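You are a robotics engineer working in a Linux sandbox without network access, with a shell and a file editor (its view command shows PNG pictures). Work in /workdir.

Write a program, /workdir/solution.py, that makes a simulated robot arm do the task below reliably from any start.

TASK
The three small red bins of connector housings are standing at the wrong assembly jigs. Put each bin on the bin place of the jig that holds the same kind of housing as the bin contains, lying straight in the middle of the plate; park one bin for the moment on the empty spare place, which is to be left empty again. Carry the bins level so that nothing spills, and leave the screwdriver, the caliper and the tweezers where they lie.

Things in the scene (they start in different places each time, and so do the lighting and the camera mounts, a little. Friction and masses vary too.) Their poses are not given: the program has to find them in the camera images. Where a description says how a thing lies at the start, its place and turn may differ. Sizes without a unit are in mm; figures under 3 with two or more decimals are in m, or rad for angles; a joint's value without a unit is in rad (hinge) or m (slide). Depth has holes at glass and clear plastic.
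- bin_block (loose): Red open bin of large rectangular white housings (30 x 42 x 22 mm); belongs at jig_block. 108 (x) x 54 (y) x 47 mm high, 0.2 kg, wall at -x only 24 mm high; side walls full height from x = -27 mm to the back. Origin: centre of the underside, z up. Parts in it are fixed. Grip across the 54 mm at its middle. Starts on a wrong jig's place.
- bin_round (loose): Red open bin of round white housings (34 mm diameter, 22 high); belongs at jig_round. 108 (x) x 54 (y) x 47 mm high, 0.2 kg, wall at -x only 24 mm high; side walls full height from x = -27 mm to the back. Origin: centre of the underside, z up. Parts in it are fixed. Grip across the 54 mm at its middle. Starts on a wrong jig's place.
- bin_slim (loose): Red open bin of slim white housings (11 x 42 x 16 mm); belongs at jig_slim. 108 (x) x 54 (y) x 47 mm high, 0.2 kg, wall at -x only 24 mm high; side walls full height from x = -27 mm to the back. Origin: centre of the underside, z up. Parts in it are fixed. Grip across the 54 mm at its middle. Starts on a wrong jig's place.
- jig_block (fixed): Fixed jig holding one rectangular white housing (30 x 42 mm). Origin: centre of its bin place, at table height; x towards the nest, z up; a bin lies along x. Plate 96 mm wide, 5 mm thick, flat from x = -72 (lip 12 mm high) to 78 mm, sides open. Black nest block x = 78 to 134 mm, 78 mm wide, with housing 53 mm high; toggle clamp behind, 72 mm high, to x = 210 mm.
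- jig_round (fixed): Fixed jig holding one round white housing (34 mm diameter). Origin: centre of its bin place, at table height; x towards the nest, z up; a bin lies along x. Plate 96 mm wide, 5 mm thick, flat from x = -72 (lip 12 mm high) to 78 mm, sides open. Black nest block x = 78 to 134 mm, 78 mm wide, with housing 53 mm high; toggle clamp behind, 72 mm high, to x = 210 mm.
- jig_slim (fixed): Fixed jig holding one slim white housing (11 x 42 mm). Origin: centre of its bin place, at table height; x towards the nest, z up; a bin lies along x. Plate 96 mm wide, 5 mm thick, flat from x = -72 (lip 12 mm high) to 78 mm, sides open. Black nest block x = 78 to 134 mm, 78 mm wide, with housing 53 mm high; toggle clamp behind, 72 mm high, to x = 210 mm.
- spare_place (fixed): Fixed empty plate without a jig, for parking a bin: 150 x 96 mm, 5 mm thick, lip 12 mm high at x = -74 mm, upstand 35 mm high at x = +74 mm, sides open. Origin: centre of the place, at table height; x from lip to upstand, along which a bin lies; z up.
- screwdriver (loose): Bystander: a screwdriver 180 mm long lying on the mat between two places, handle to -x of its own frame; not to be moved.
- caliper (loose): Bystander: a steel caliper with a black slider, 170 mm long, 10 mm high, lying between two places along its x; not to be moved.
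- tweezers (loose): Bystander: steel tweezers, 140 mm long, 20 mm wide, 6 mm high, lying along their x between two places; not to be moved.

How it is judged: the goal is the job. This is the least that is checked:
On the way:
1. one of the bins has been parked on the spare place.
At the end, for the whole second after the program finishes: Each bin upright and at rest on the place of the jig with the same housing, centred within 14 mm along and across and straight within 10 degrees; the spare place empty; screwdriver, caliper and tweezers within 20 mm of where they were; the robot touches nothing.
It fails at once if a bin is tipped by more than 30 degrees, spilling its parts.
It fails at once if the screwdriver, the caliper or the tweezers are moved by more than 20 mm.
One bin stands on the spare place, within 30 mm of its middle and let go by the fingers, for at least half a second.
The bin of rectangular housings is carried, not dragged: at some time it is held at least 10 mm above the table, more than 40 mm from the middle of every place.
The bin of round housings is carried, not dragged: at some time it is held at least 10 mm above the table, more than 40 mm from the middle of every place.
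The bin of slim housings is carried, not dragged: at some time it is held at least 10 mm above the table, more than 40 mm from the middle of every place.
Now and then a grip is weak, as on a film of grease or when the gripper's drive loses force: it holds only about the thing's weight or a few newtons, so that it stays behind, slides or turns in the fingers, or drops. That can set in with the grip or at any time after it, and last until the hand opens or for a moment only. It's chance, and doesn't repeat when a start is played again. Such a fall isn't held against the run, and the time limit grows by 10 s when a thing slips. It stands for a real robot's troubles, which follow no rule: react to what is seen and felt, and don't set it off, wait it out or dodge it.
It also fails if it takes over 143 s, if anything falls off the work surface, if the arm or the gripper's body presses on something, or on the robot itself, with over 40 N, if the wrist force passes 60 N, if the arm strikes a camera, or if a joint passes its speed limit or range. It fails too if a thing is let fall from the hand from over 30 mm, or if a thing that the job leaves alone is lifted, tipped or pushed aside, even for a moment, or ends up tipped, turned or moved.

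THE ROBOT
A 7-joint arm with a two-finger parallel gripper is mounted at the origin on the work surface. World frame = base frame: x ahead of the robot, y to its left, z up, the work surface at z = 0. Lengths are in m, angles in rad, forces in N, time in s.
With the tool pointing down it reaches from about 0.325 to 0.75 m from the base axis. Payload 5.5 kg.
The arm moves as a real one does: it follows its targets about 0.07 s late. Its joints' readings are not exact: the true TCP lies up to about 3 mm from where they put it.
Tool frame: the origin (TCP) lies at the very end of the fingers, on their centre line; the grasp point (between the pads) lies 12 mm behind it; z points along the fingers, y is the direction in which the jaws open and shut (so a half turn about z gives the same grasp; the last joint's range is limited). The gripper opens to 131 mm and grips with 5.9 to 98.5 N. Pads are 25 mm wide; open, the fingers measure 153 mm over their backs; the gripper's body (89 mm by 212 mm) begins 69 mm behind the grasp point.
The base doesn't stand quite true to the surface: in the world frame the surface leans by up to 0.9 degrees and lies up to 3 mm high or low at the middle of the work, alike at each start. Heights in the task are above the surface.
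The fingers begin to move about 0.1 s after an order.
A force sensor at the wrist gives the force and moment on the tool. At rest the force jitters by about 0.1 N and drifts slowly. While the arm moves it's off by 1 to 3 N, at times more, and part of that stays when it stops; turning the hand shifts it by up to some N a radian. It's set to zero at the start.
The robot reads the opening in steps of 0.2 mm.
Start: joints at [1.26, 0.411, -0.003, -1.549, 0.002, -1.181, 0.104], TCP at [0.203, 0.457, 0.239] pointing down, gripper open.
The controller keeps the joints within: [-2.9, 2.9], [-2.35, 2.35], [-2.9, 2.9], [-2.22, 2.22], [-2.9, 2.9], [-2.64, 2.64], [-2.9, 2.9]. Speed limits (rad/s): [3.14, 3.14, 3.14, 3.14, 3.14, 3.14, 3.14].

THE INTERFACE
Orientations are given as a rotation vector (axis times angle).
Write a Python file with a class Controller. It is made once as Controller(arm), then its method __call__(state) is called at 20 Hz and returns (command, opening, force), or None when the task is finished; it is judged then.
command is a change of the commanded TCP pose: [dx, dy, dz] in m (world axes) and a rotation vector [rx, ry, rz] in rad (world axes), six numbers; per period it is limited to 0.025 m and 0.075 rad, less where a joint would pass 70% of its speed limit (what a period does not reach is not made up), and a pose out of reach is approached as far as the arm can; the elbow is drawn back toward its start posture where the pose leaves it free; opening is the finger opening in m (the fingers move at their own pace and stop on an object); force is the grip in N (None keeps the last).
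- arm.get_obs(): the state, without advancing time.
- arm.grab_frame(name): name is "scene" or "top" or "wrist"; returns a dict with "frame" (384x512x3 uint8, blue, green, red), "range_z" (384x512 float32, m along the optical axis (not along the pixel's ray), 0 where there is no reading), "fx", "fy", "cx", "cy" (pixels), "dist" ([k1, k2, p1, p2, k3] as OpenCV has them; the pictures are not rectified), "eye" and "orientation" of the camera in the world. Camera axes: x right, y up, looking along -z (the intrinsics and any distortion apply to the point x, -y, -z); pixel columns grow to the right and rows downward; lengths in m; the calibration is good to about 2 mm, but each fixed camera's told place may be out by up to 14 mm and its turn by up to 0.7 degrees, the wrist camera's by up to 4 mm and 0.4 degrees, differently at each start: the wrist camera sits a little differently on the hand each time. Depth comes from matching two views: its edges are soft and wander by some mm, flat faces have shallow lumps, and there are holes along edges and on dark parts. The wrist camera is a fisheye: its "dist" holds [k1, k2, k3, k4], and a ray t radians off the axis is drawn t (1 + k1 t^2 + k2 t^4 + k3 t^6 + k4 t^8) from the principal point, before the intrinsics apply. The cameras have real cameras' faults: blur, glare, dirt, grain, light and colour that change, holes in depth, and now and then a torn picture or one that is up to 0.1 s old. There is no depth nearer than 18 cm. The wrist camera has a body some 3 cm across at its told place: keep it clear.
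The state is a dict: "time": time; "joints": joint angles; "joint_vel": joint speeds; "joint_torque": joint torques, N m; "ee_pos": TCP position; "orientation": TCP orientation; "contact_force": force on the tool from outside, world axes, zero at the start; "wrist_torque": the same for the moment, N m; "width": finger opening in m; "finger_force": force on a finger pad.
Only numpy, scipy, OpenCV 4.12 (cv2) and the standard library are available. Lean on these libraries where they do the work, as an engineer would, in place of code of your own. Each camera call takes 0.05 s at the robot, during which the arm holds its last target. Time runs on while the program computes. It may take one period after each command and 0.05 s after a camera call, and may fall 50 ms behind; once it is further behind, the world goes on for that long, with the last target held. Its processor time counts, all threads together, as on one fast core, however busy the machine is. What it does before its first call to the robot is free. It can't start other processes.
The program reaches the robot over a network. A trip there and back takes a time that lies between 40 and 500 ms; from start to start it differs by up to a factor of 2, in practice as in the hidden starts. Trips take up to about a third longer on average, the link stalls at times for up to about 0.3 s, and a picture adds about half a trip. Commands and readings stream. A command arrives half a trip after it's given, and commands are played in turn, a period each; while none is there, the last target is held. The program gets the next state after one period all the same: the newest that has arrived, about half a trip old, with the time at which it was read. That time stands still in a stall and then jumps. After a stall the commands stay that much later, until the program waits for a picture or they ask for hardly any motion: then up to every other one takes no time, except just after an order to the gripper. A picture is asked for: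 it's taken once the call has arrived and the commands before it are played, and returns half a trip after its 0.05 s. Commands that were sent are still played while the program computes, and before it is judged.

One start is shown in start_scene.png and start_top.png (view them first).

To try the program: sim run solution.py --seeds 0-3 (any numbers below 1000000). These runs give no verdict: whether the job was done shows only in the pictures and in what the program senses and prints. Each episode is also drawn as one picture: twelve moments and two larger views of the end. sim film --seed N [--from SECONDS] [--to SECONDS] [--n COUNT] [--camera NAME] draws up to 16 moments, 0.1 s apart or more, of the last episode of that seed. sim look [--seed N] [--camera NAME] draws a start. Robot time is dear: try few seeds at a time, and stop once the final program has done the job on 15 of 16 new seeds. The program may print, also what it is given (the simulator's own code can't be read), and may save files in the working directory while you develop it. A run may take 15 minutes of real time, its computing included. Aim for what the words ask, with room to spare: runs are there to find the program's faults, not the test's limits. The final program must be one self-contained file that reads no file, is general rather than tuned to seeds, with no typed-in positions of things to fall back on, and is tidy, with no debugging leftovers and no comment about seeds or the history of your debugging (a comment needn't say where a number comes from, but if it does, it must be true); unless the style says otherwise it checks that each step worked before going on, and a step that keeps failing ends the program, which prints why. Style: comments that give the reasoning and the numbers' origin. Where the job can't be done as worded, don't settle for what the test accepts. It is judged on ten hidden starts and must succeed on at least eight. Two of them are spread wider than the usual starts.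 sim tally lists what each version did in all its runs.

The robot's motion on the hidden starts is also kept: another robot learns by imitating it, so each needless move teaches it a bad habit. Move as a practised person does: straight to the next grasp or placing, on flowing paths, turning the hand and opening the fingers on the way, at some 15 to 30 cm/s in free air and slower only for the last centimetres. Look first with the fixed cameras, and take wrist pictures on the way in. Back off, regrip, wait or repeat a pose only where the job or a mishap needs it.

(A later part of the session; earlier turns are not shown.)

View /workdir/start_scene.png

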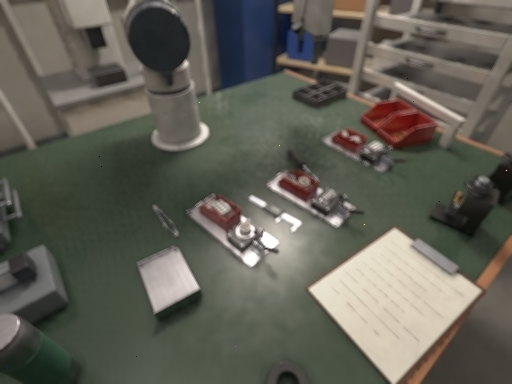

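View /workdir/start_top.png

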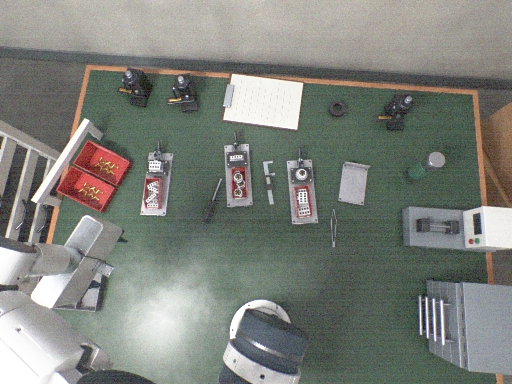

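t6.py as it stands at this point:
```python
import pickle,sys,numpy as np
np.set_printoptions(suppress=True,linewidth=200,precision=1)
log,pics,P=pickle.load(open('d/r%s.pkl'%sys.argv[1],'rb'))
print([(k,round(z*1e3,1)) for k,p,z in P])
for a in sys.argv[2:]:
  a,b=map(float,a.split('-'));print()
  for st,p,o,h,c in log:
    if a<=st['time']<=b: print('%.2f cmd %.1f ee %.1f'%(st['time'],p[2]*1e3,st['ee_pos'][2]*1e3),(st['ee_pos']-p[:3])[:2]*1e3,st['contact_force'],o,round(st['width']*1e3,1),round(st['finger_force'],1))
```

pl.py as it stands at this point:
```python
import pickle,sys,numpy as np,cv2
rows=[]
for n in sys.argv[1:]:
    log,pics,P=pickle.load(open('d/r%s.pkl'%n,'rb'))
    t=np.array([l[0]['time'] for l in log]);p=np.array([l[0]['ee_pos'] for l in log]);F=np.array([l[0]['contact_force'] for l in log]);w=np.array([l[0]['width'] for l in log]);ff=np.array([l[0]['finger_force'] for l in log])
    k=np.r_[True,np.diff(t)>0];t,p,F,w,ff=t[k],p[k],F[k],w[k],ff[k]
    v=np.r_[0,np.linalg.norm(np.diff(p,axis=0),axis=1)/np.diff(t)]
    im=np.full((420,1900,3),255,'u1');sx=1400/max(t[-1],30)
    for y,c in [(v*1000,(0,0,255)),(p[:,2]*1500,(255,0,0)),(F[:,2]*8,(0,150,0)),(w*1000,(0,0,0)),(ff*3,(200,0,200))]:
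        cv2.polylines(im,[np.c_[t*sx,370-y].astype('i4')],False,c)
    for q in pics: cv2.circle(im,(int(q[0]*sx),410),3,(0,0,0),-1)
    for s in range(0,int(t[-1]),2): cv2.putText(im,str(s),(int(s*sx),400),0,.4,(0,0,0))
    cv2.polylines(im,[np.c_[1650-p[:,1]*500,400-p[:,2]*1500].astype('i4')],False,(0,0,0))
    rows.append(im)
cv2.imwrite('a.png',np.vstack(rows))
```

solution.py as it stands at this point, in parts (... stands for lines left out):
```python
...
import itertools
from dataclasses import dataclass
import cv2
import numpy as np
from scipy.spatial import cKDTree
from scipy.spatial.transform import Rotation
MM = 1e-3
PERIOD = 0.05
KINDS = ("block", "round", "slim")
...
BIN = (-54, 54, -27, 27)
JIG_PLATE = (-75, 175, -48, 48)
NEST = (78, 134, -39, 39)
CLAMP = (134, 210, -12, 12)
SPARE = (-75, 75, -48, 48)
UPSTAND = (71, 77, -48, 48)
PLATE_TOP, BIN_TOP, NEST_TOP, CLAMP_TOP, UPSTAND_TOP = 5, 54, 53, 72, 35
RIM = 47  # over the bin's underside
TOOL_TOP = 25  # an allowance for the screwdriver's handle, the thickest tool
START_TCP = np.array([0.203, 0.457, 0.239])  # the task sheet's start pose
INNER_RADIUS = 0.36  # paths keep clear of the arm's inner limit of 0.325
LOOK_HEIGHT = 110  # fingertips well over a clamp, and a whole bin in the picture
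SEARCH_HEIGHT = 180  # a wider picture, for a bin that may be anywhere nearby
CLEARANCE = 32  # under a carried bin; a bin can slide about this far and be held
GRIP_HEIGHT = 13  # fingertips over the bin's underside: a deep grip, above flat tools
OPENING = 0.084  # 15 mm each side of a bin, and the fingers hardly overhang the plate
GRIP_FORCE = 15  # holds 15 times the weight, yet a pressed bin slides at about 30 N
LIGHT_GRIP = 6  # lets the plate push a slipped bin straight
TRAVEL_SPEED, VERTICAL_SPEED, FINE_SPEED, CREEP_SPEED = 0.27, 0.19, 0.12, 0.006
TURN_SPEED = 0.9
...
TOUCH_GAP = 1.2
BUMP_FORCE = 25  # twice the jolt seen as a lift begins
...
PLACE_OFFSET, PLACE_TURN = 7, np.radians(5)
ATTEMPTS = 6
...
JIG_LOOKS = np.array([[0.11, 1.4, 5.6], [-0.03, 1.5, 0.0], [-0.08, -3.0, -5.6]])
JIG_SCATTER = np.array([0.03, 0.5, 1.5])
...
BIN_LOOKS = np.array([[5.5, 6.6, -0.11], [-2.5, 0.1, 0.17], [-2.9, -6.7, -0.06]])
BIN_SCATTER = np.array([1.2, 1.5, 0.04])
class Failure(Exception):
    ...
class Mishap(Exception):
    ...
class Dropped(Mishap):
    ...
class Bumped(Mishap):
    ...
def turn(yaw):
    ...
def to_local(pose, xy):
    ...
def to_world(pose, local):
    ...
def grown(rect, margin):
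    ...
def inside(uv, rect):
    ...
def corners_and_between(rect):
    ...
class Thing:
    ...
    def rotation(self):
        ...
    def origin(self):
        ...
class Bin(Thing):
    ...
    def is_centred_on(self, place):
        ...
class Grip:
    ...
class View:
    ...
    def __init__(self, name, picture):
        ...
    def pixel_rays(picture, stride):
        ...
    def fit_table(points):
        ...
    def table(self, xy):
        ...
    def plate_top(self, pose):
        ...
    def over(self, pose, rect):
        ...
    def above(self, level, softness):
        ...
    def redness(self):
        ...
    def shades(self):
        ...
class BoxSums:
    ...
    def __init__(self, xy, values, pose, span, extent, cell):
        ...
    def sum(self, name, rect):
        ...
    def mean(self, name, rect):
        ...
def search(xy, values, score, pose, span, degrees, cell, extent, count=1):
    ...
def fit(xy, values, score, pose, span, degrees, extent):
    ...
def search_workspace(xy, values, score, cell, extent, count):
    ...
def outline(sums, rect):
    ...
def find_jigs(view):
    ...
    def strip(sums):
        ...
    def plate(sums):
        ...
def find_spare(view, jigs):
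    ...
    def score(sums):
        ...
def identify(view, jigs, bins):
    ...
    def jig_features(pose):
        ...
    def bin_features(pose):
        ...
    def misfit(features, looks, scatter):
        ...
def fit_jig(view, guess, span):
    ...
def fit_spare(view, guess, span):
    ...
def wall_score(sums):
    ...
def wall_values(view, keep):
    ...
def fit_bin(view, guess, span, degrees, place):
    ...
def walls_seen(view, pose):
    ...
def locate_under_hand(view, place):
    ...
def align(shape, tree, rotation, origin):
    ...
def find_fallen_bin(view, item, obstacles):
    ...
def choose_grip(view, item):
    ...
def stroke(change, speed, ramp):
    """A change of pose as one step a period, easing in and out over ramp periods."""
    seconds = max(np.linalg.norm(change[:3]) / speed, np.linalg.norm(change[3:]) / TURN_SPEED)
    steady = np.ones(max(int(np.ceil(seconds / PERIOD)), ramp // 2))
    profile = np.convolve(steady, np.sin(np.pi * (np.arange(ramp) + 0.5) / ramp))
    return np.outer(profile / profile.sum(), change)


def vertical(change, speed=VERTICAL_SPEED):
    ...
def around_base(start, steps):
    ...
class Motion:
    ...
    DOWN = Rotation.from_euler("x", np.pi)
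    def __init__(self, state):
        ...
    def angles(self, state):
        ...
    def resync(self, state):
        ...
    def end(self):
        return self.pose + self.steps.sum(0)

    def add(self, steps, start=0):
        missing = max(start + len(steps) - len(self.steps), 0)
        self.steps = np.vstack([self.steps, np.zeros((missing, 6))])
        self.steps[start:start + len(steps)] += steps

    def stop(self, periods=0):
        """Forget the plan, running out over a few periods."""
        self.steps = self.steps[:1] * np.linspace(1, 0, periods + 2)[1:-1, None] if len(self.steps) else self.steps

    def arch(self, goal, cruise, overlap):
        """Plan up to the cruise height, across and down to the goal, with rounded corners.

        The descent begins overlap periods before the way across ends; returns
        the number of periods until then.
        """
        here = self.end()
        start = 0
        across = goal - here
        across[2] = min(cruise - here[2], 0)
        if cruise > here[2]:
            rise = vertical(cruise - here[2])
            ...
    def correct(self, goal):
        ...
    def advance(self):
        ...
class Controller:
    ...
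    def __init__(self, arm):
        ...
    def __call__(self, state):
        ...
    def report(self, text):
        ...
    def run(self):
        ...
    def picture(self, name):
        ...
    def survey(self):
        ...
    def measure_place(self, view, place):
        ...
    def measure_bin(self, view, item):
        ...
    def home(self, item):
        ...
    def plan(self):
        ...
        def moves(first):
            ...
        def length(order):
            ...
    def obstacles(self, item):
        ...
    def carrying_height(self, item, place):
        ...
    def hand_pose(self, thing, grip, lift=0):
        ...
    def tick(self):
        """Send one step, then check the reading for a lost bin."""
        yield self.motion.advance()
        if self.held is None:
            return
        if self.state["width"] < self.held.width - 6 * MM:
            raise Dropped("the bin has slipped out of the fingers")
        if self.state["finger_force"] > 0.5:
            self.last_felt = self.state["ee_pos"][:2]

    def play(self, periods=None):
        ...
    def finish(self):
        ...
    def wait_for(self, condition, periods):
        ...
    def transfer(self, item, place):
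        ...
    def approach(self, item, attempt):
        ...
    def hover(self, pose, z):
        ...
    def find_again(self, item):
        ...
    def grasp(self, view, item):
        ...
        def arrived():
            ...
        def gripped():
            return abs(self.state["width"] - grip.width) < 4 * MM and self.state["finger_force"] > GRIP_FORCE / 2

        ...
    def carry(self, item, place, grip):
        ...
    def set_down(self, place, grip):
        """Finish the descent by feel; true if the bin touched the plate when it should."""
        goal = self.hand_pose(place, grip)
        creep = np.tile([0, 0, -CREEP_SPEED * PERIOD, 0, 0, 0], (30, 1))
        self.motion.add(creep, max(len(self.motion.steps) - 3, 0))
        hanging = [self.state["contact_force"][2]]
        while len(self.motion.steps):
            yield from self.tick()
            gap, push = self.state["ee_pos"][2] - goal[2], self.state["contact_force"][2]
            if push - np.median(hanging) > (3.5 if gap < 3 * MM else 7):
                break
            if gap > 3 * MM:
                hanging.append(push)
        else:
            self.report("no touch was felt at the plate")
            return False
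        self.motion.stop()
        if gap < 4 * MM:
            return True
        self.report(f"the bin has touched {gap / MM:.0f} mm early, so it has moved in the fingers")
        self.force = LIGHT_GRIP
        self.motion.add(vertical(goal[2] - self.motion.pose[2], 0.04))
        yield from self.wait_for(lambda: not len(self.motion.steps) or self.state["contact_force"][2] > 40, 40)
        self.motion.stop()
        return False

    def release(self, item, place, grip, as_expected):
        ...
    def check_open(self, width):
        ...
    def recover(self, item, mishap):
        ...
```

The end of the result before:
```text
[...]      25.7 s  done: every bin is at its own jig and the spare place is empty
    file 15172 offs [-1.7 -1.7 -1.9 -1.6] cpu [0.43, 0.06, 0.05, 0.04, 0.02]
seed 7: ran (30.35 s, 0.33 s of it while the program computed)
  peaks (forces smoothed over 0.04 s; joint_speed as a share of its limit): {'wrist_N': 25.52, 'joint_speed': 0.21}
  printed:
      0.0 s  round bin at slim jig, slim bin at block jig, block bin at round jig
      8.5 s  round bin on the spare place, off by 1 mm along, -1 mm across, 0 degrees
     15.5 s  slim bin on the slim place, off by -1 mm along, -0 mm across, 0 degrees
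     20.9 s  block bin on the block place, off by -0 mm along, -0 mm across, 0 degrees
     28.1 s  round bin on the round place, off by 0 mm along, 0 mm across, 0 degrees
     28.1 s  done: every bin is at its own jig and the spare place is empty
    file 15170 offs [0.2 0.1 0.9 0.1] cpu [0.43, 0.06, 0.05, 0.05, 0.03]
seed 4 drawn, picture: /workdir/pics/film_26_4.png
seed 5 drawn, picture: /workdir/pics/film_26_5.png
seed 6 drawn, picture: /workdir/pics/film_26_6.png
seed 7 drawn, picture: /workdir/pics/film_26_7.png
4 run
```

```bash
cd /workdir; python3 t6.py 15169 9.7-11.0 27.4-28.6| cut -c1-90; python3 pl.py 15169 15172 15170
```

View /workdir/a.png

View /workdir/pics/film_26_5.png

```text
[('block', np.float64(6.8)), ('slim', np.float64(-0.9)), ('round', np.float64(1.3)), ('spa

9.74 cmd 21.5 ee 39.6 [ 2.  -1.9] [ 1.3 -1.  -0.5] 0.084 84.0 0.0
9.79 cmd 20.2 ee 32.2 [ 1.3 -1.9] [ 1.3 -0.8 -1. ] 0.084 84.0 0.0
9.84 cmd 19.9 ee 26.7 [ 0.6 -1.6] [-0.  -0.4 -0.7] 0.084 84.0 0.0
9.89 cmd 19.9 ee 22.9 [ 0.6 -1.3] [ 0.3 -0.2 -0.3] 0.0 84.0 0.0
9.94 cmd 19.9 ee 20.4 [ 0.6 -0.6] [ 0.6 -0.2 -1.1] 0.0 84.0 0.0
9.98 cmd 19.9 ee 19.5 [ 0.7 -0.2] [ 0.7 -0.2 -0.7] 0.0 84.0 0.0
10.03 cmd 19.9 ee 19.5 [ 0.9 -0.1] [ 0.7 -0.4  0.1] 0.0 84.0 0.0
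10.09 cmd 19.9 ee 19.3 [1.  0.1] [ 1.1 -0.4  0.2] 0.0 81.4 0.0
10.13 cmd 19.9 ee 18.9 [0.6 0.3] [ 0.9  0.  -0.3] 0.0 74.5 0.0
10.19 cmd 19.9 ee 18.8 [0.3 0.2] [ 0.9 -0.3 -0.1] 0.0 62.2 0.0
10.23 cmd 20.2 ee 18.8 [0.2 0. ] [1.4 1.3 4.6] 0.0 53.9 14.6
10.28 cmd 21.5 ee 18.8 [0.2 0. ] [0.5 0.4 3.5] 0.0 53.9 15.0
10.34 cmd 24.2 ee 18.8 [0.2 0. ] [0.6 1.5 7.4] 0.0 53.9 15.0
10.38 cmd 28.7 ee 18.8 [0.2 0. ] [0.3 1.8 9.4] 0.0 53.9 15.0
10.44 cmd 34.8 ee 18.7 [ 0.3 -0.1] [ 2.2 -0.7  0.3] 0.0 53.9 15.0
10.48 cmd 42.4 ee 18.8 [0.1 0. ] [ 1.9 -0.9 -2.9] 0.0 53.9 15.0
10.54 cmd 51.0 ee 21.5 [-1.3  0.6] [ 0.6 -0.3 -2.9] 0.0 53.9 15.0
10.58 cmd 59.9 ee 25.5 [-2.3  1. ] [ 1.1 -0.6 -2.5] 0.0 53.9 15.0
10.64 cmd 68.8 ee 33.3 [-3.9  1.5] [ 0.2  0.5 -2.8] 0.0 53.9 15.0
10.69 cmd 77.7 ee 41.9 [-4.   1.1] [-0.4 -0.  -2.5] 0.0 53.9 15.0
10.74 cmd 86.6 ee 51.5 [-3.1 -0.6] [ 0.9  0.3 -1.6] 0.0 53.7 15.0
10.79 cmd 93.8 ee 61.0 [-2.5 -3.1] [ 1.3 -0.2 -0.4] 0.084 37.8 0.0
10.83 cmd 99.5 ee 68.8 [-2.4 -5.2] [ 0.8 -0.2 -0.1] 0.084 18.6 0.0
10.89 cmd 103.7 ee 79.3 [-2.7 -6.6] [ 0.4 -0.7 -0.2] 0.084 5.5 0.0
10.94 cmd 106.6 ee 87.9 [-3.  -7.4] [ 0.6 -1.1  0.6] 0.084 1.8 0.0
10.99 cmd 108.0 ee 95.1 [-2.9 -6.6] [ 0.1 -1.   1. ] 0.084 4.0 0.0

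27.41 cmd 21.5 ee 44.0 [3.1 2.3] [ 1.2 -0.6 -0.9] 0.084 84.0 0.0
27.45 cmd 18.6 ee 37.1 [2.4 2.4] [ 0.6 -0.2 -1. ] 0.084 84.0 0.0
27.50 cmd 17.3 ee 30.1 [2.6 2.5] [ 1.2 -0.2 -0. ] 0.084 84.0 0.0
27.55 cmd 16.9 ee 23.8 [2.2 2.2] [ 0.8 -0.1 -0.5] 0.084 84.0 0.0
27.60 cmd 16.9 ee 19.1 [1.1 1.5] [ 0.  -0.6 -1.1] 0.0 84.0 0.0
27.66 cmd 16.9 ee 16.3 [0.5 0.7] [ 0.2 -0.5 -0.5] 0.0 84.0 0.0
27.70 cmd 16.9 ee 15.8 [0.6 0.4] [ 0.2 -0.5 -0.5] 0.0 84.0 0.0
27.75 cmd 16.9 ee 16.1 [1.1 0.1] [ 0.4 -0.4  0.3] 0.0 84.0 0.0
27.81 cmd 16.9 ee 16.4 [ 1.3 -0.2] [ 0.9 -0.3  0.1] 0.0 81.4 0.0
27.86 cmd 16.9 ee 16.1 [ 0.9 -0.4] [ 0.1 -0.5 -0.5] 0.0 72.9 0.0
27.90 cmd 16.9 ee 16.3 [ 1.  -0.5] [ 0.6 -0.2 -0.2] 0.0 64.0 0.0
27.95 cmd 17.3 ee 16.5 [ 1.2 -0.7] [ 0.9 -0.5 -1.1] 0.0 54.3 14.6
28.01 cmd 18.6 ee 16.5 [ 1.1 -0.6] [ 1.4 -0.7  1. ] 0.0 54.3 14.9
28.06 cmd 21.3 ee 16.5 [ 0.9 -0.6] [ 0.8 -0.6  1.1] 0.0 54.3 14.9
28.11 cmd 25.7 ee 16.5 [ 0.8 -0.5] [ 1.1 -0.7  1. ] 0.0 54.3 14.9
28.16 cmd 31.8 ee 16.5 [ 0.6 -0.4] [ 0.5 -1.   0.4] 0.0 53.9 6.9
28.20 cmd 39.4 ee 16.5 [ 0.2 -0.3] [ 2.  -0.2 -0.8] 0.0 53.9 4.7
28.26 cmd 47.9 ee 18.0 [-2.7 -0.3] [ 0.3  0.2 -2.4] 0.0 53.9 4.3
28.30 cmd 56.7 ee 21.5 [-4.  -0.6] [ 0.3  0.1 -1.8] 0.0 53.9 4.3
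28.36 cmd 65.6 ee 29.5 [-3.9 -1.7] [-0.1  0.1 -1.4] 0.0 53.9 4.3
28.41 cmd 74.1 ee 38.6 [-0.9 -3.6] [ 1.3  0.1 -0.8] 0.0 53.9 4.3
28.46 cmd 81.6 ee 48.5 [ 3.6 -6.9] [ 1.2 -0.1 -0.4] 0.0 53.9 4.3
28.51 cmd 86.7 ee 58.0 [  7.6 -10.7] [ 0.8 -0.6 -0. ] 0.084 37.8 0.0
28.56 cmd 90.8 ee 66.9 [  9.7 -13.1] [ 0.7 -0.6  0.4] 0.084 15.6 0.0
```

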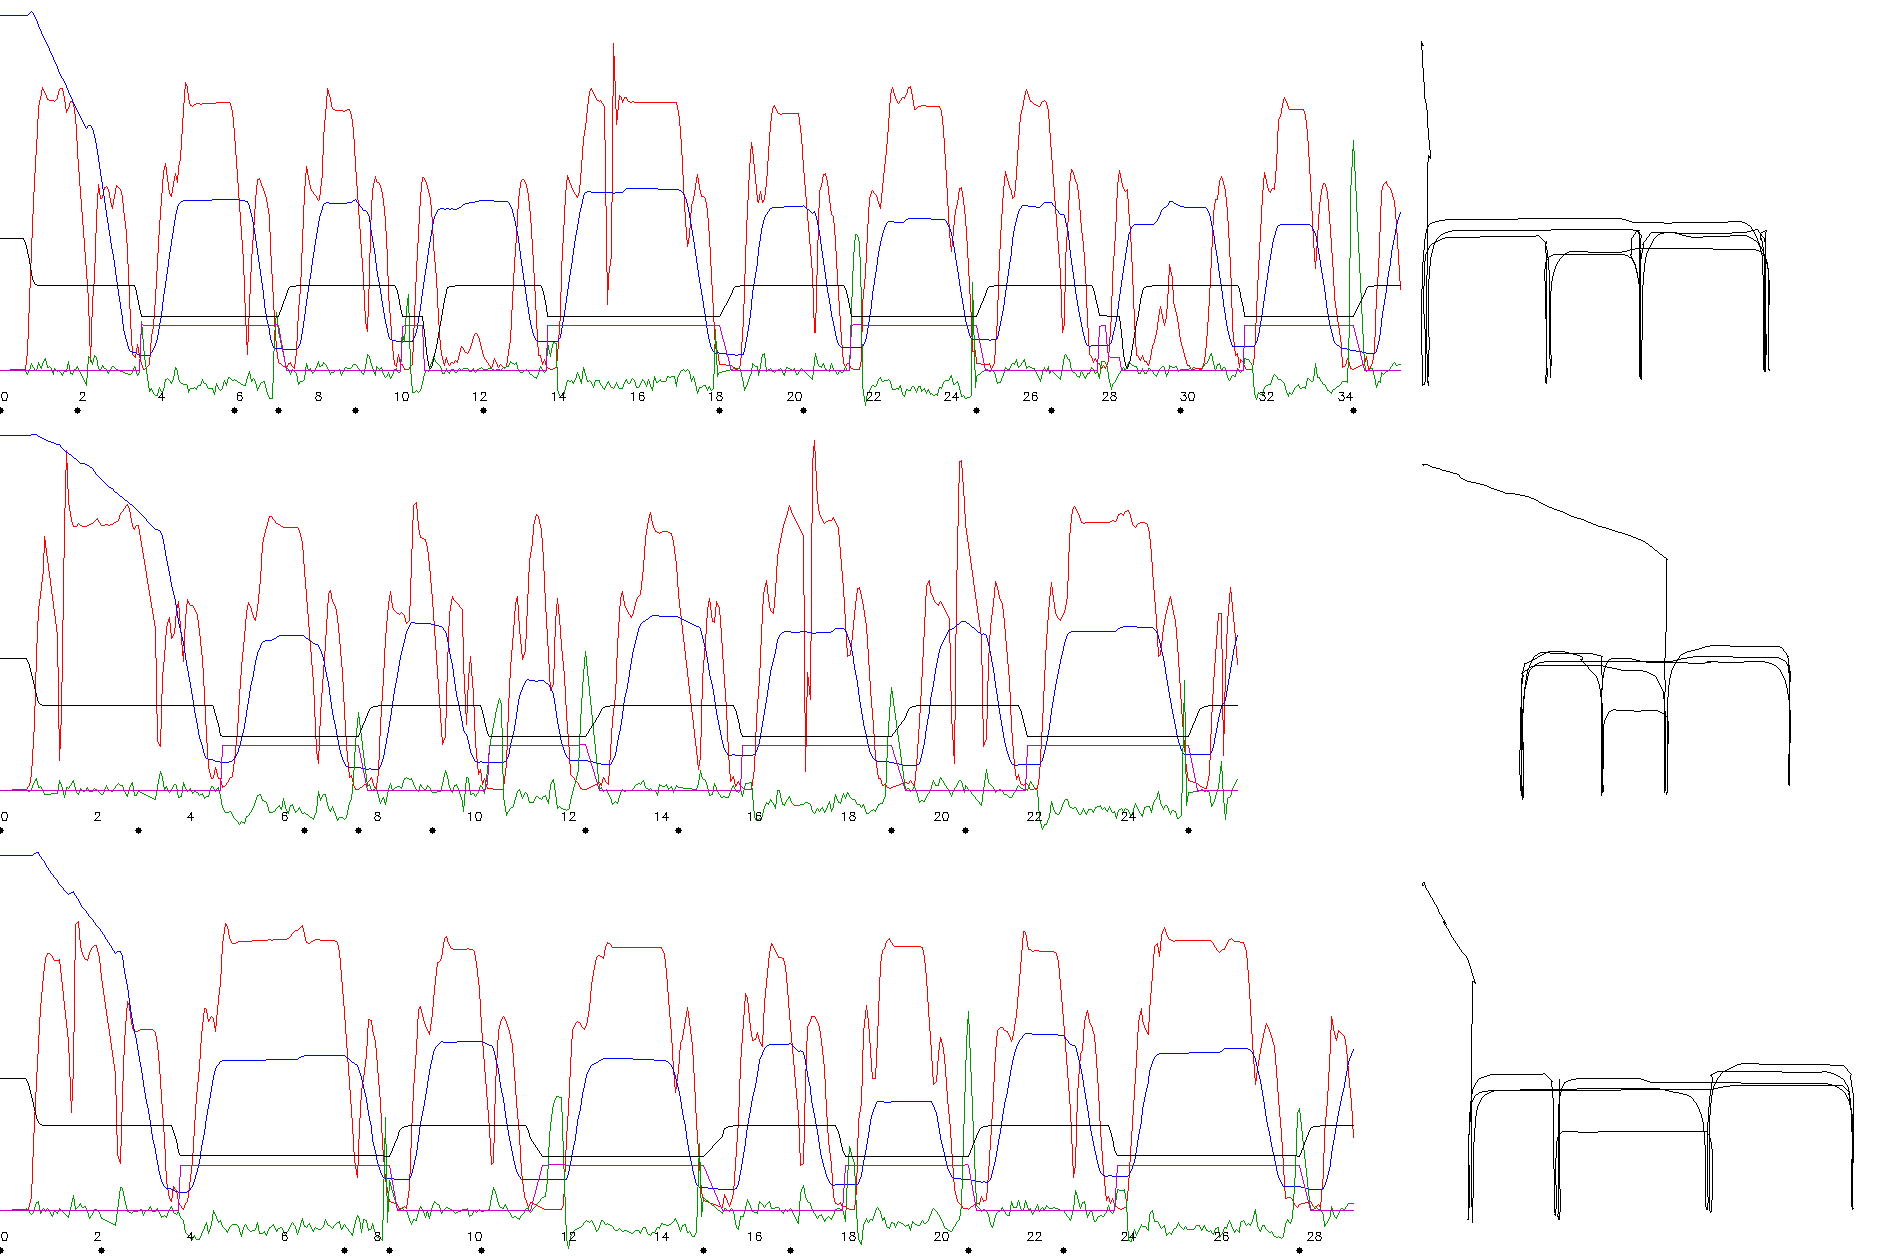

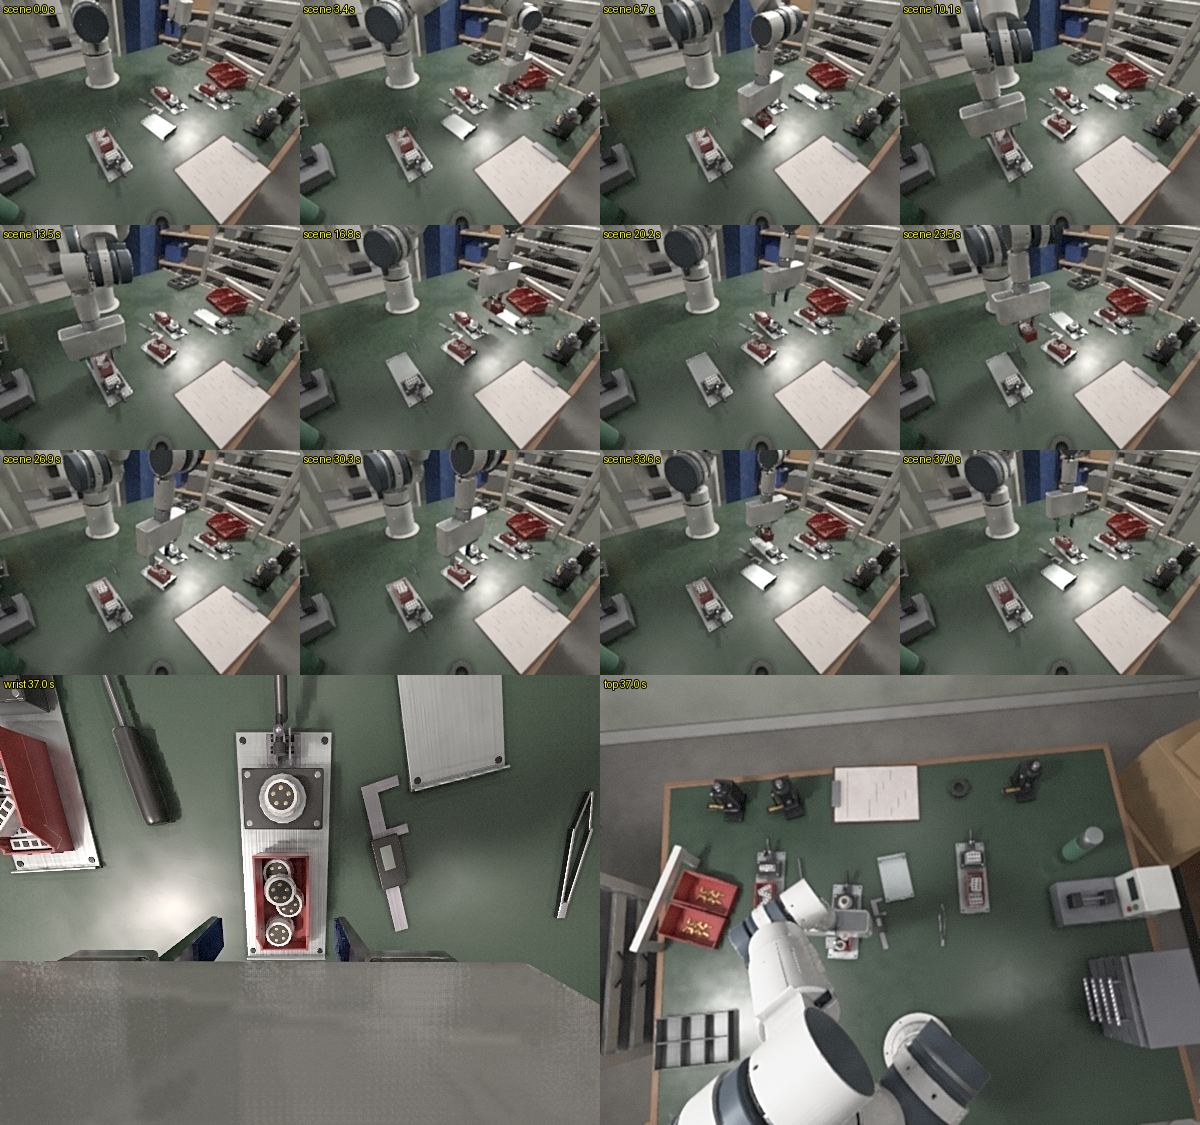

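```bash
cd /workdir; python3 - <<'E'
s=open('solution.py').read()
def rep(a,b):
    global s
    assert s.count(a)==1,(a,s.count(a)); s=s.replace(a,b)
def between(a,b,new):
    global s
    i=s.index(a);j=s.index(b,i);s=s[:i]+new+s[j:]
between('        hanging = [','        if gap < 4 * MM','''        hanging = [self.state["contact_force"][2]]
        while True:
            yield from self.tick()
            gap, push = self.state["ee_pos"][2] - goal[2], self.state["contact_force"][2]
            # The creep already sent closes the last fraction of a mm before the fingers move.
            if gap < 0.6 * MM or push - np.median(hanging) > (3.5 if gap < 3 * MM else 7):
                break
            if not len(self.motion.steps):
                self.report("the hand has not come down to the plate")
                self.motion.resync(self.state)
                return False
            hanging.append(push)
        self.motion.stop()
''')
rep('''    steady = np.ones(max(''','''    ramp = int(np.clip(np.ceil(ramp * np.sqrt(seconds / 0.15)), 3, ramp))  # tiny moves need less easing
    steady = np.ones(max(''')
open('solution.py','w').write(s)
E
cat > inj.py <<'E'
_D = Controller
class Controller(_D):
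    k=0; when=None; count=0; last=None
    rng=np.random.default_rng(os.getpid())
    def carry(s,item,place,grip):
        s.when=None; s.k=0
        if s.count<2 and item is not s.last and s.rng.random()<.7:
            d=np.linalg.norm(item.pose[:2]-place.pose[:2]); s.when=int(8+s.rng.random()*(d/.27*20+8)); s.count+=1; s.last=item
        yield from super().carry(item,place,grip)
    def __call__(s, st):
        r=super().__call__(st)
        if r is None: return r
        s.k+=1
        if s.held is not None and s.when and s.when<=s.k<s.when+3:
            if s.k==s.when: print('INJECT',st['time'],s.motion.pose.round(3))
            return r[0],.062,r[2]
        return r
_f=find_fallen_bin
def find_fallen_bin(*a):
    r=_f(*a)
    if r[1] is not None: print('   share',round(r[0],2),r[1].as_euler('xyz',degrees=True).round(0),r[2].round(3))
    return r
_g=choose_grip
def choose_grip(*a):
    r=_g(*a)
    if r.turn or r.offset[0] or r.offset[2]!=13 or r.opening!=OPENING: print('   ',r)
    return r
E
cat solution.py devtail.py inj.py > dev2.py; sim run dev2.py --seeds 8-11
```

```text
seed 8: stopped at 21.04 s: the force at the wrist passed 60 N (21.04 s, 0.33 s of it while the program computed)
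  peaks (forces smoothed over 0.04 s; joint_speed as a share of its limit): {'wrist_N': 60.32, 'joint_speed': 0.25}
  printed:
      0.0 s  slim bin at block jig, block bin at round jig, round bin at slim jig
      5.5 s  the bin has slipped out of the fingers
     12.4 s  slim bin on the spare place, off by -0 mm along, 2 mm across, 0 degrees
     16.0 s  the bin has slipped out of the fingers
    INJECT 20.275 [ 0.437 -0.087  0.072  0.     0.     0.047]
     20.7 s  the bin has slipped out of the fingers
seed 9: ran (36.19 s, 0.4 s of it while the program computed)
  peaks (forces smoothed over 0.04 s; joint_speed as a share of its limit): {'wrist_N': 29.1, 'joint_speed': 0.21}
  printed:
      0.0 s  slim bin at block jig, round bin at slim jig, block bin at round jig
      6.9 s  slim bin on the spare place, off by -2 mm along, -4 mm across, 0 degrees
    INJECT 11.1083 [0.494 0.37  0.075 0.    0.    0.087]
     11.5 s  the bin has touched 21 mm early, so it has moved in the fingers
     12.4 s  the block bin may not lie right; looking again
     15.6 s  block bin on the block place, off by 0 mm along, -1 mm across, 0 degrees
     24.1 s  round bin on the round place, off by -0 mm along, 1 mm across, 0 degrees
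    INJECT 28.1833 [ 0.484 -0.285  0.076  0.     0.    -0.083]
     28.6 s  the bin has slipped out of the fingers
       share 0.84 [-5.  0. -4.] [ 0.485 -0.308  0.009]
     34.0 s  slim bin on the slim place, off by -3 mm along, -0 mm across, 0 degrees
     34.0 s  done: every bin is at its own jig and the spare place is empty
    file 20007 offs [-2.4 -2.6 -2.9 -2.1] cpu [0.42, 0.06, 0.05, 0.06, 0.05, 0.02, 0.13]
seed 10: ran (36.1 s, 0.33 s of it while the program computed)
  peaks (forces smoothed over 0.04 s; joint_speed as a share of its limit): {'wrist_N': 27.81, 'joint_speed': 0.33}
  printed:
      0.0 s  slim bin at block jig, round bin at slim jig, block bin at round jig
    INJECT 4.4 [ 0.453  0.425  0.085  0.     0.    -0.082]
      4.8 s  the bin has slipped out of the fingers
     13.5 s  round bin on the spare place, off by -0 mm along, 1 mm across, 0 degrees
    INJECT 18.9167 [ 0.457  0.415  0.058  0.     0.    -0.057]
     19.3 s  the bin has touched 18 mm early, so it has moved in the fingers
     20.0 s  the slim bin may not lie right; looking again
     20.9 s  slim bin on the slim place, off by -2 mm along, 3 mm across, 0 degrees
     27.2 s  block bin on the block place, off by 0 mm along, -0 mm across, 0 degrees
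     33.9 s  round bin on the round place, off by 1 mm along, -1 mm across, 0 degrees
     33.9 s  done: every bin is at its own jig and the spare place is empty
    file 20006 offs [1.5 1.9 1.6] cpu [0.41, 0.06, 0.05, 0.05, 0.05, 0.05, 0.02]
seed 11: ran (33.09 s, 0.31 s of it while the program computed)
  peaks (forces smoothed over 0.04 s; joint_speed as a share of its limit): {'wrist_N': 28.26, 'joint_speed': 0.28}
  printed:
      0.0 s  block bin at round jig, slim bin at block jig, round bin at slim jig
    INJECT 4.9833 [0.498 0.062 0.084 0.    0.    0.015]
      5.6 s  the bin has slipped out of the fingers
     12.5 s  round bin on the spare place, off by 0 mm along, -2 mm across, 0 degrees
     18.1 s  slim bin on the slim place, off by -1 mm along, 0 mm across, 0 degrees
     24.4 s  block bin on the block place, off by 1 mm along, 1 mm across, 0 degrees
     30.8 s  round bin on the round place, off by -0 mm along, 1 mm across, 0 degrees
     30.8 s  done: every bin is at its own jig and the spare place is empty
    file 20010 offs [-2.3 -2.3 -2.4 -1.5] cpu [0.42, 0.06, 0.06, 0.05, 0.05, 0.03]
seed 8 drawn, picture: /workdir/pics/film_30_8.png
seed 9 drawn, picture: /workdir/pics/film_30_9.png
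seed 10 drawn, picture: /workdir/pics/film_30_10.png
seed 11 drawn, picture: /workdir/pics/film_30_11.png
4 run
```

```bash
cd /workdir; sim film --seed 8 --from 20.1 --to 21.04 --n 10 --camera wrist; cp pics/part_0_8.png a.png 2>/dev/null; ls pics | grep part;  sim film --seed 8 --from 20.1 --to 21.04 --n 10 --camera scene
```

```text
picture: /workdir/pics/part_1_8.png
part_0_3.png
part_1_8.png
picture: /workdir/pics/part_2_8.png
```

View /workdir/pics/part_1_8.png

View /workdir/pics/part_2_8.png

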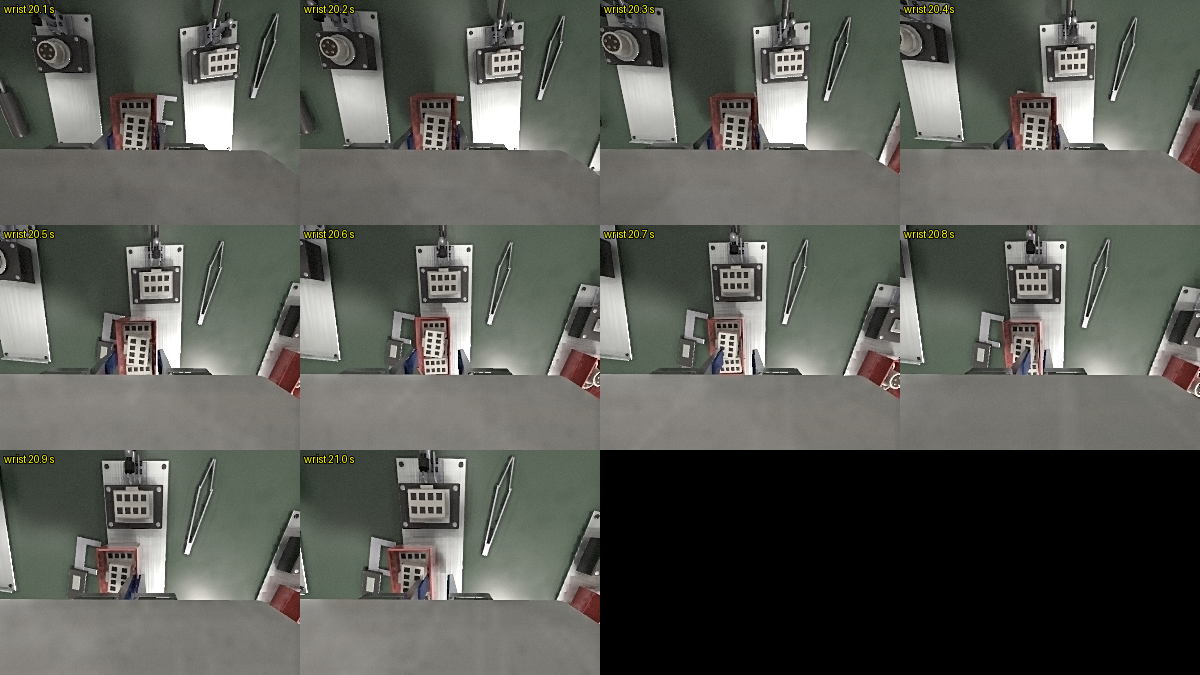

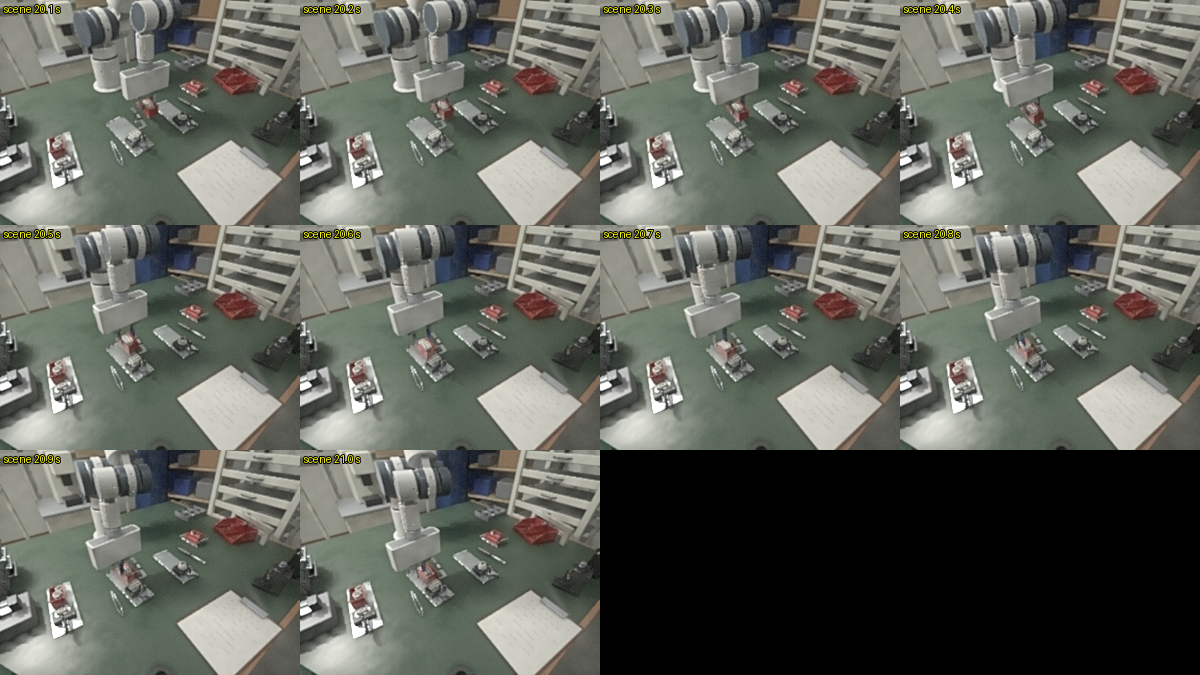

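```bash
cd /workdir; python3 - <<'E'
s=open('solution.py').read()
def rep(a,b):
    global s
    assert s.count(a)==1,(a,s.count(a)); s=s.replace(a,b)
def between(a,b,new):
    global s
    i=s.index(a);j=s.index(b,i);s=s[:i]+new+s[j:]
between('    def stop(self','    def arch(','''    def stop(self, periods=0):
        """Forget the plan, running out over a few periods.

        A descent runs out upwards: the arm trails its commands by up to 35 mm,
        and there may now be something under the fingers.
        """
        step = self.steps[0].copy() if len(self.steps) else np.zeros(6)
        step[2] = abs(step[2])
        self.steps = np.outer(np.linspace(1, 0, periods + 2)[1:-1], step)

''')
rep("self.held.width - 6 * MM","self.held.width - 4 * MM")
rep('abs(self.state["width"] - grip.width) < 4 * MM','abs(self.state["width"] - grip.width) < 3 * MM')
open('solution.py','w').write(s)
E
sed -i 's/s.when=int(8+s.rng.random()\*(d\/.27\*20+8))/s.when=int(11+s.rng.random()*(d\/.27*20-2))/; s/s.when+3/s.when+3/; s/rng.random()<.7/rng.random()<.8/' inj.py
cat solution.py devtail.py inj.py > dev2.py; sim run dev2.py --seeds 12-15
```

```text
seed 12: ran (11.96 s, 0.49 s of it while the program computed)
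  peaks (forces smoothed over 0.04 s; joint_speed as a share of its limit): {'wrist_N': 4.07, 'joint_speed': 0.19}
  printed:
      0.0 s  slim bin at block jig, block bin at round jig, round bin at slim jig
    INJECT 4.9833 [ 0.498  0.24   0.066  0.     0.    -0.015]
      5.5 s  the bin has slipped out of the fingers
       share 0.29 [  3.  20. 178.] [0.513 0.159 0.018]
       share 0.31 [  4.  20. 178.] [0.511 0.159 0.017]
       share 0.29 [  2.  21. 176.] [0.516 0.16  0.017]
       share 0.44 [-14.   2. 144.] [ 0.435  0.238 -0.022]
     10.3 s  giving up: the block bin has fallen and is not to be seen standing upright
    file 25699 offs [] cpu [0.4, 0.06, 0.11, 0.1, 0.09, 0.14]
seed 13: ran (39.04 s, 0.37 s of it while the program computed)
  peaks (forces smoothed over 0.04 s; joint_speed as a share of its limit): {'wrist_N': 33.19, 'joint_speed': 0.25}
  printed:
      0.0 s  slim bin at block jig, block bin at round jig, round bin at slim jig
    INJECT 4.7917 [ 0.437  0.076  0.102  0.     0.    -0.08 ]
      5.2 s  the bin has slipped out of the fingers
       share 0.84 [ 0. -0. -5.] [ 0.45   0.035 -0.   ]
        Grip(offset=array([ 0.,  0., 20.]), opening=0.084, width=0.054, turn=0.0)
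      9.3 s  the bin has slipped out of the fingers
       share 0.84 [ 1. -0. -5.] [ 0.447  0.037 -0.   ]
        Grip(offset=array([ 0.,  0., 20.]), opening=0.084, width=0.054, turn=0.0)
     16.2 s  block bin on the spare place, off by -0 mm along, -2 mm across, 0 degrees
     22.5 s  round bin on the round place, off by 0 mm along, 0 mm across, 0 degrees
     29.3 s  slim bin on the slim place, off by 3 mm along, 1 mm across, 0 degrees
     36.8 s  block bin on the block place, off by -1 mm along, 1 mm across, 0 degrees
     36.8 s  done: every bin is at its own jig and the spare place is empty
    file 25698 offs [-2.7 -2.7 -2.9 -2.8] cpu [0.39, 0.05, 0.09, 0.07, 0.05, 0.05, 0.02]
seed 14: ran (41.94 s, 0.47 s of it while the program computed)
  peaks (forces smoothed over 0.04 s; joint_speed as a share of its limit): {'wrist_N': 25.8, 'joint_speed': 0.31}
  printed:
      0.0 s  slim bin at block jig, round bin at slim jig, block bin at round jig
    INJECT 5.6333 [ 0.537 -0.123  0.115  0.     0.    -0.006]
      6.1 s  the bin has slipped out of the fingers
       share 0.85 [ 2. -1. 19.] [ 0.528 -0.202  0.006]
       share 0.89 [ 3. -1. 20.] [ 0.528 -0.203  0.006]
        Grip(offset=array([-12.,   0.,  27.]), opening=0.07, width=0.054, turn=0.0)
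     12.7 s  slim bin on the spare place, off by -2 mm along, -3 mm across, 0 degrees
    INJECT 17.1167 [0.483 0.038 0.099 0.    0.    0.092]
     17.7 s  the bin has slipped out of the fingers
       share 0.81 [ 2.  3. 34.] [0.501 0.091 0.008]
     24.9 s  block bin on the block place, off by 1 mm along, 1 mm across, 0 degrees
     31.7 s  round bin on the round place, off by 1 mm along, 1 mm across, 0 degrees
     39.7 s  slim bin on the slim place, off by -0 mm along, 1 mm across, 0 degrees
     39.7 s  done: every bin is at its own jig and the spare place is empty
    file 25700 offs [-2.4 -1.8 -1.5 -1.7] cpu [0.38, 0.06, 0.09, 0.09, 0.05, 0.13, 0.04, 0.02]
seed 15: ran (39.67 s, 0.43 s of it while the program computed)
  peaks (forces smoothed over 0.04 s; joint_speed as a share of its limit): {'wrist_N': 16.58, 'joint_speed': 0.32}
  printed:
      0.0 s  block bin at round jig, slim bin at block jig, round bin at slim jig
    INJECT 4.7167 [0.472 0.221 0.097 0.    0.    0.032]
      5.1 s  the bin has slipped out of the fingers
       share 0.68 [ -2. -15.  10.] [0.435 0.184 0.019]
       share 0.77 [ -3. -15.  10.] [0.435 0.183 0.018]
     14.1 s  block bin on the spare place, off by -1 mm along, 3 mm across, 0 degrees
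     20.1 s  round bin on the round place, off by -0 mm along, -0 mm across, 0 degrees
    INJECT 24.1 [ 0.506  0.075  0.101 -0.    -0.    -0.018]
     24.5 s  the bin has slipped out of the fingers
       share 0.8 [-2.  6.  8.] [0.522 0.028 0.008]
     30.7 s  slim bin on the slim place, off by 1 mm along, -0 mm across, 0 degrees
     37.5 s  block bin on the block place, off by 0 mm along, 1 mm across, 0 degrees
     37.5 s  done: every bin is at its own jig and the spare place is empty
    file 25702 offs [3.2 2.6 2.9 2.7] cpu [0.39, 0.06, 0.08, 0.09, 0.04, 0.04, 0.12, 0.03]
seed 12 drawn, picture: /workdir/pics/film_34_12.png
seed 13 drawn, picture: /workdir/pics/film_34_13.png
seed 14 drawn, picture: /workdir/pics/film_34_14.png
seed 15 drawn, picture: /workdir/pics/film_34_15.png
4 run
```

View /workdir/pics/film_34_12.png

```bash
cd /workdir; python3 - <<'E'
import pickle,cv2,numpy as np
ims=[]
for n,ts in [(25698,(6,12)),(25700,(6,9)),(25700,(18,20)),(25702,(6,8.5)),(25702,(25,27))]:
    log,pics,P=pickle.load(open('d/r%d.pkl'%n,'rb'))
    ims+=[f['frame'] for t,c,f,p in pics if ts[0]<t<ts[1]][-1:]
ims.append(ims[0]*0)
cv2.imwrite('a.png',np.vstack([np.hstack(ims[:3]),np.hstack(ims[3:6])]))
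E
python3 t6.py 25698 8.5-9.4 | cut -c1-90
```

View /workdir/a.png

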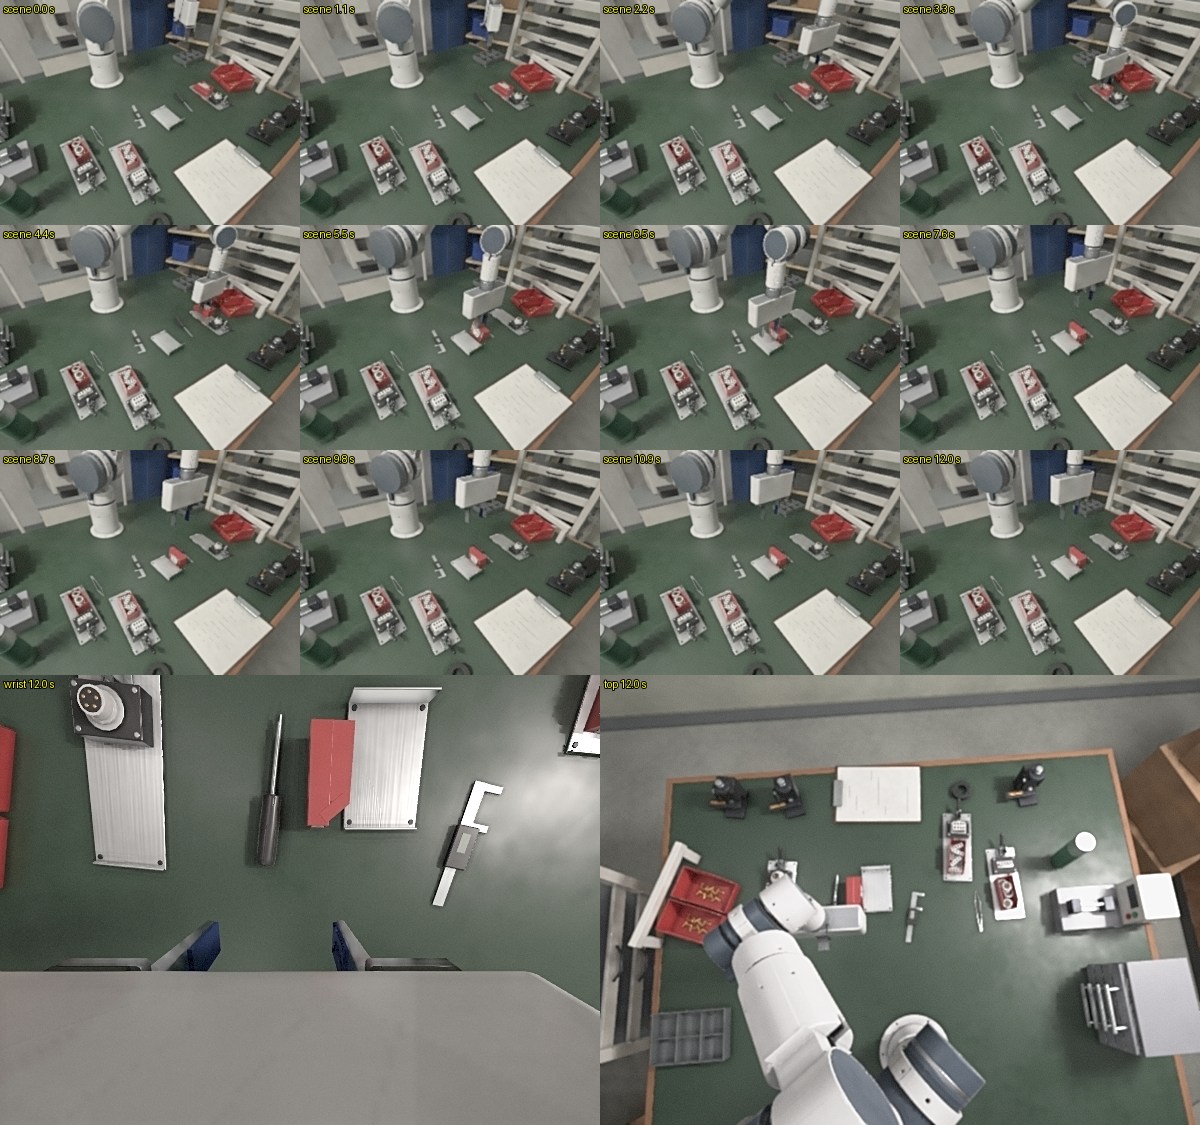

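```text
[('block', np.float64(1.1)), ('round', np.float64(2.9)), ('slim', np.float64(7.2)), ('spar

8.53 cmd 20.0 ee 19.8 [ 1.6 -1.8] [ 0.5  0.3 -0.9] 0.0 84.0 0.0
8.59 cmd 20.0 ee 19.3 [ 1.5 -1.4] [ 0.5  0.6 -0.3] 0.0 84.0 0.0
8.64 cmd 20.0 ee 19.5 [ 1.7 -1.4] [1.  0.3 0.6] 0.0 84.0 0.0
8.69 cmd 20.0 ee 19.2 [ 1.3 -1.3] [ 0.8  0.3 -0. ] 0.0 79.0 0.0
8.74 cmd 20.0 ee 19.2 [ 0.9 -1.2] [0.5 0.1 0.2] 0.0 69.5 0.0
8.79 cmd 20.0 ee 19.2 [ 0.9 -1. ] [0.3 4.6 4.9] 0.0 58.6 3.4
8.83 cmd 20.3 ee 19.1 [ 0.8 -1. ] [1.1 0.8 3.3] 0.0 53.9 15.0
8.89 cmd 21.6 ee 19.1 [ 0.8 -1. ] [0.8 0.7 2.3] 0.0 53.9 15.0
8.94 cmd 24.4 ee 19.1 [ 0.8 -1. ] [1.4 0.  1.6] 0.0 53.9 15.0
8.98 cmd 28.8 ee 19.1 [ 0.8 -1. ] [1.4 0.1 2. ] 0.0 53.9 15.0
9.04 cmd 35.0 ee 19.1 [ 0.6 -1. ] [ 1.9 -0.2 -1.3] 0.0 53.9 15.0
9.09 cmd 42.6 ee 20.2 [-0.8 -0.8] [ 1.1  0.1 -2.8] 0.0 53.9 15.0
9.13 cmd 51.2 ee 22.9 [-2.4 -0.5] [ 0.6 -0.9 -2.1] 0.0 53.9 15.0
9.19 cmd 60.1 ee 28.8 [-4.5  0.8] [-0.2  0.3 -2.9] 0.0 53.9 15.0
9.24 cmd 69.0 ee 36.1 [-5.   2.3] [ 0.2  0.7 -2.7] 0.0 53.9 15.0
9.29 cmd 77.9 ee 45.0 [-4.6  4. ] [ 0.2 -0.  -1.8] 0.0 53.3 14.8
9.33 cmd 85.1 ee 52.7 [-4.8  6.3] [ 0.2  0.3 -0.7] 0.084 35.6 0.0
9.38 cmd 90.8 ee 62.1 [-4.8  8. ] [0.  0.9 0.1] 0.084 14.1 0.0
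```

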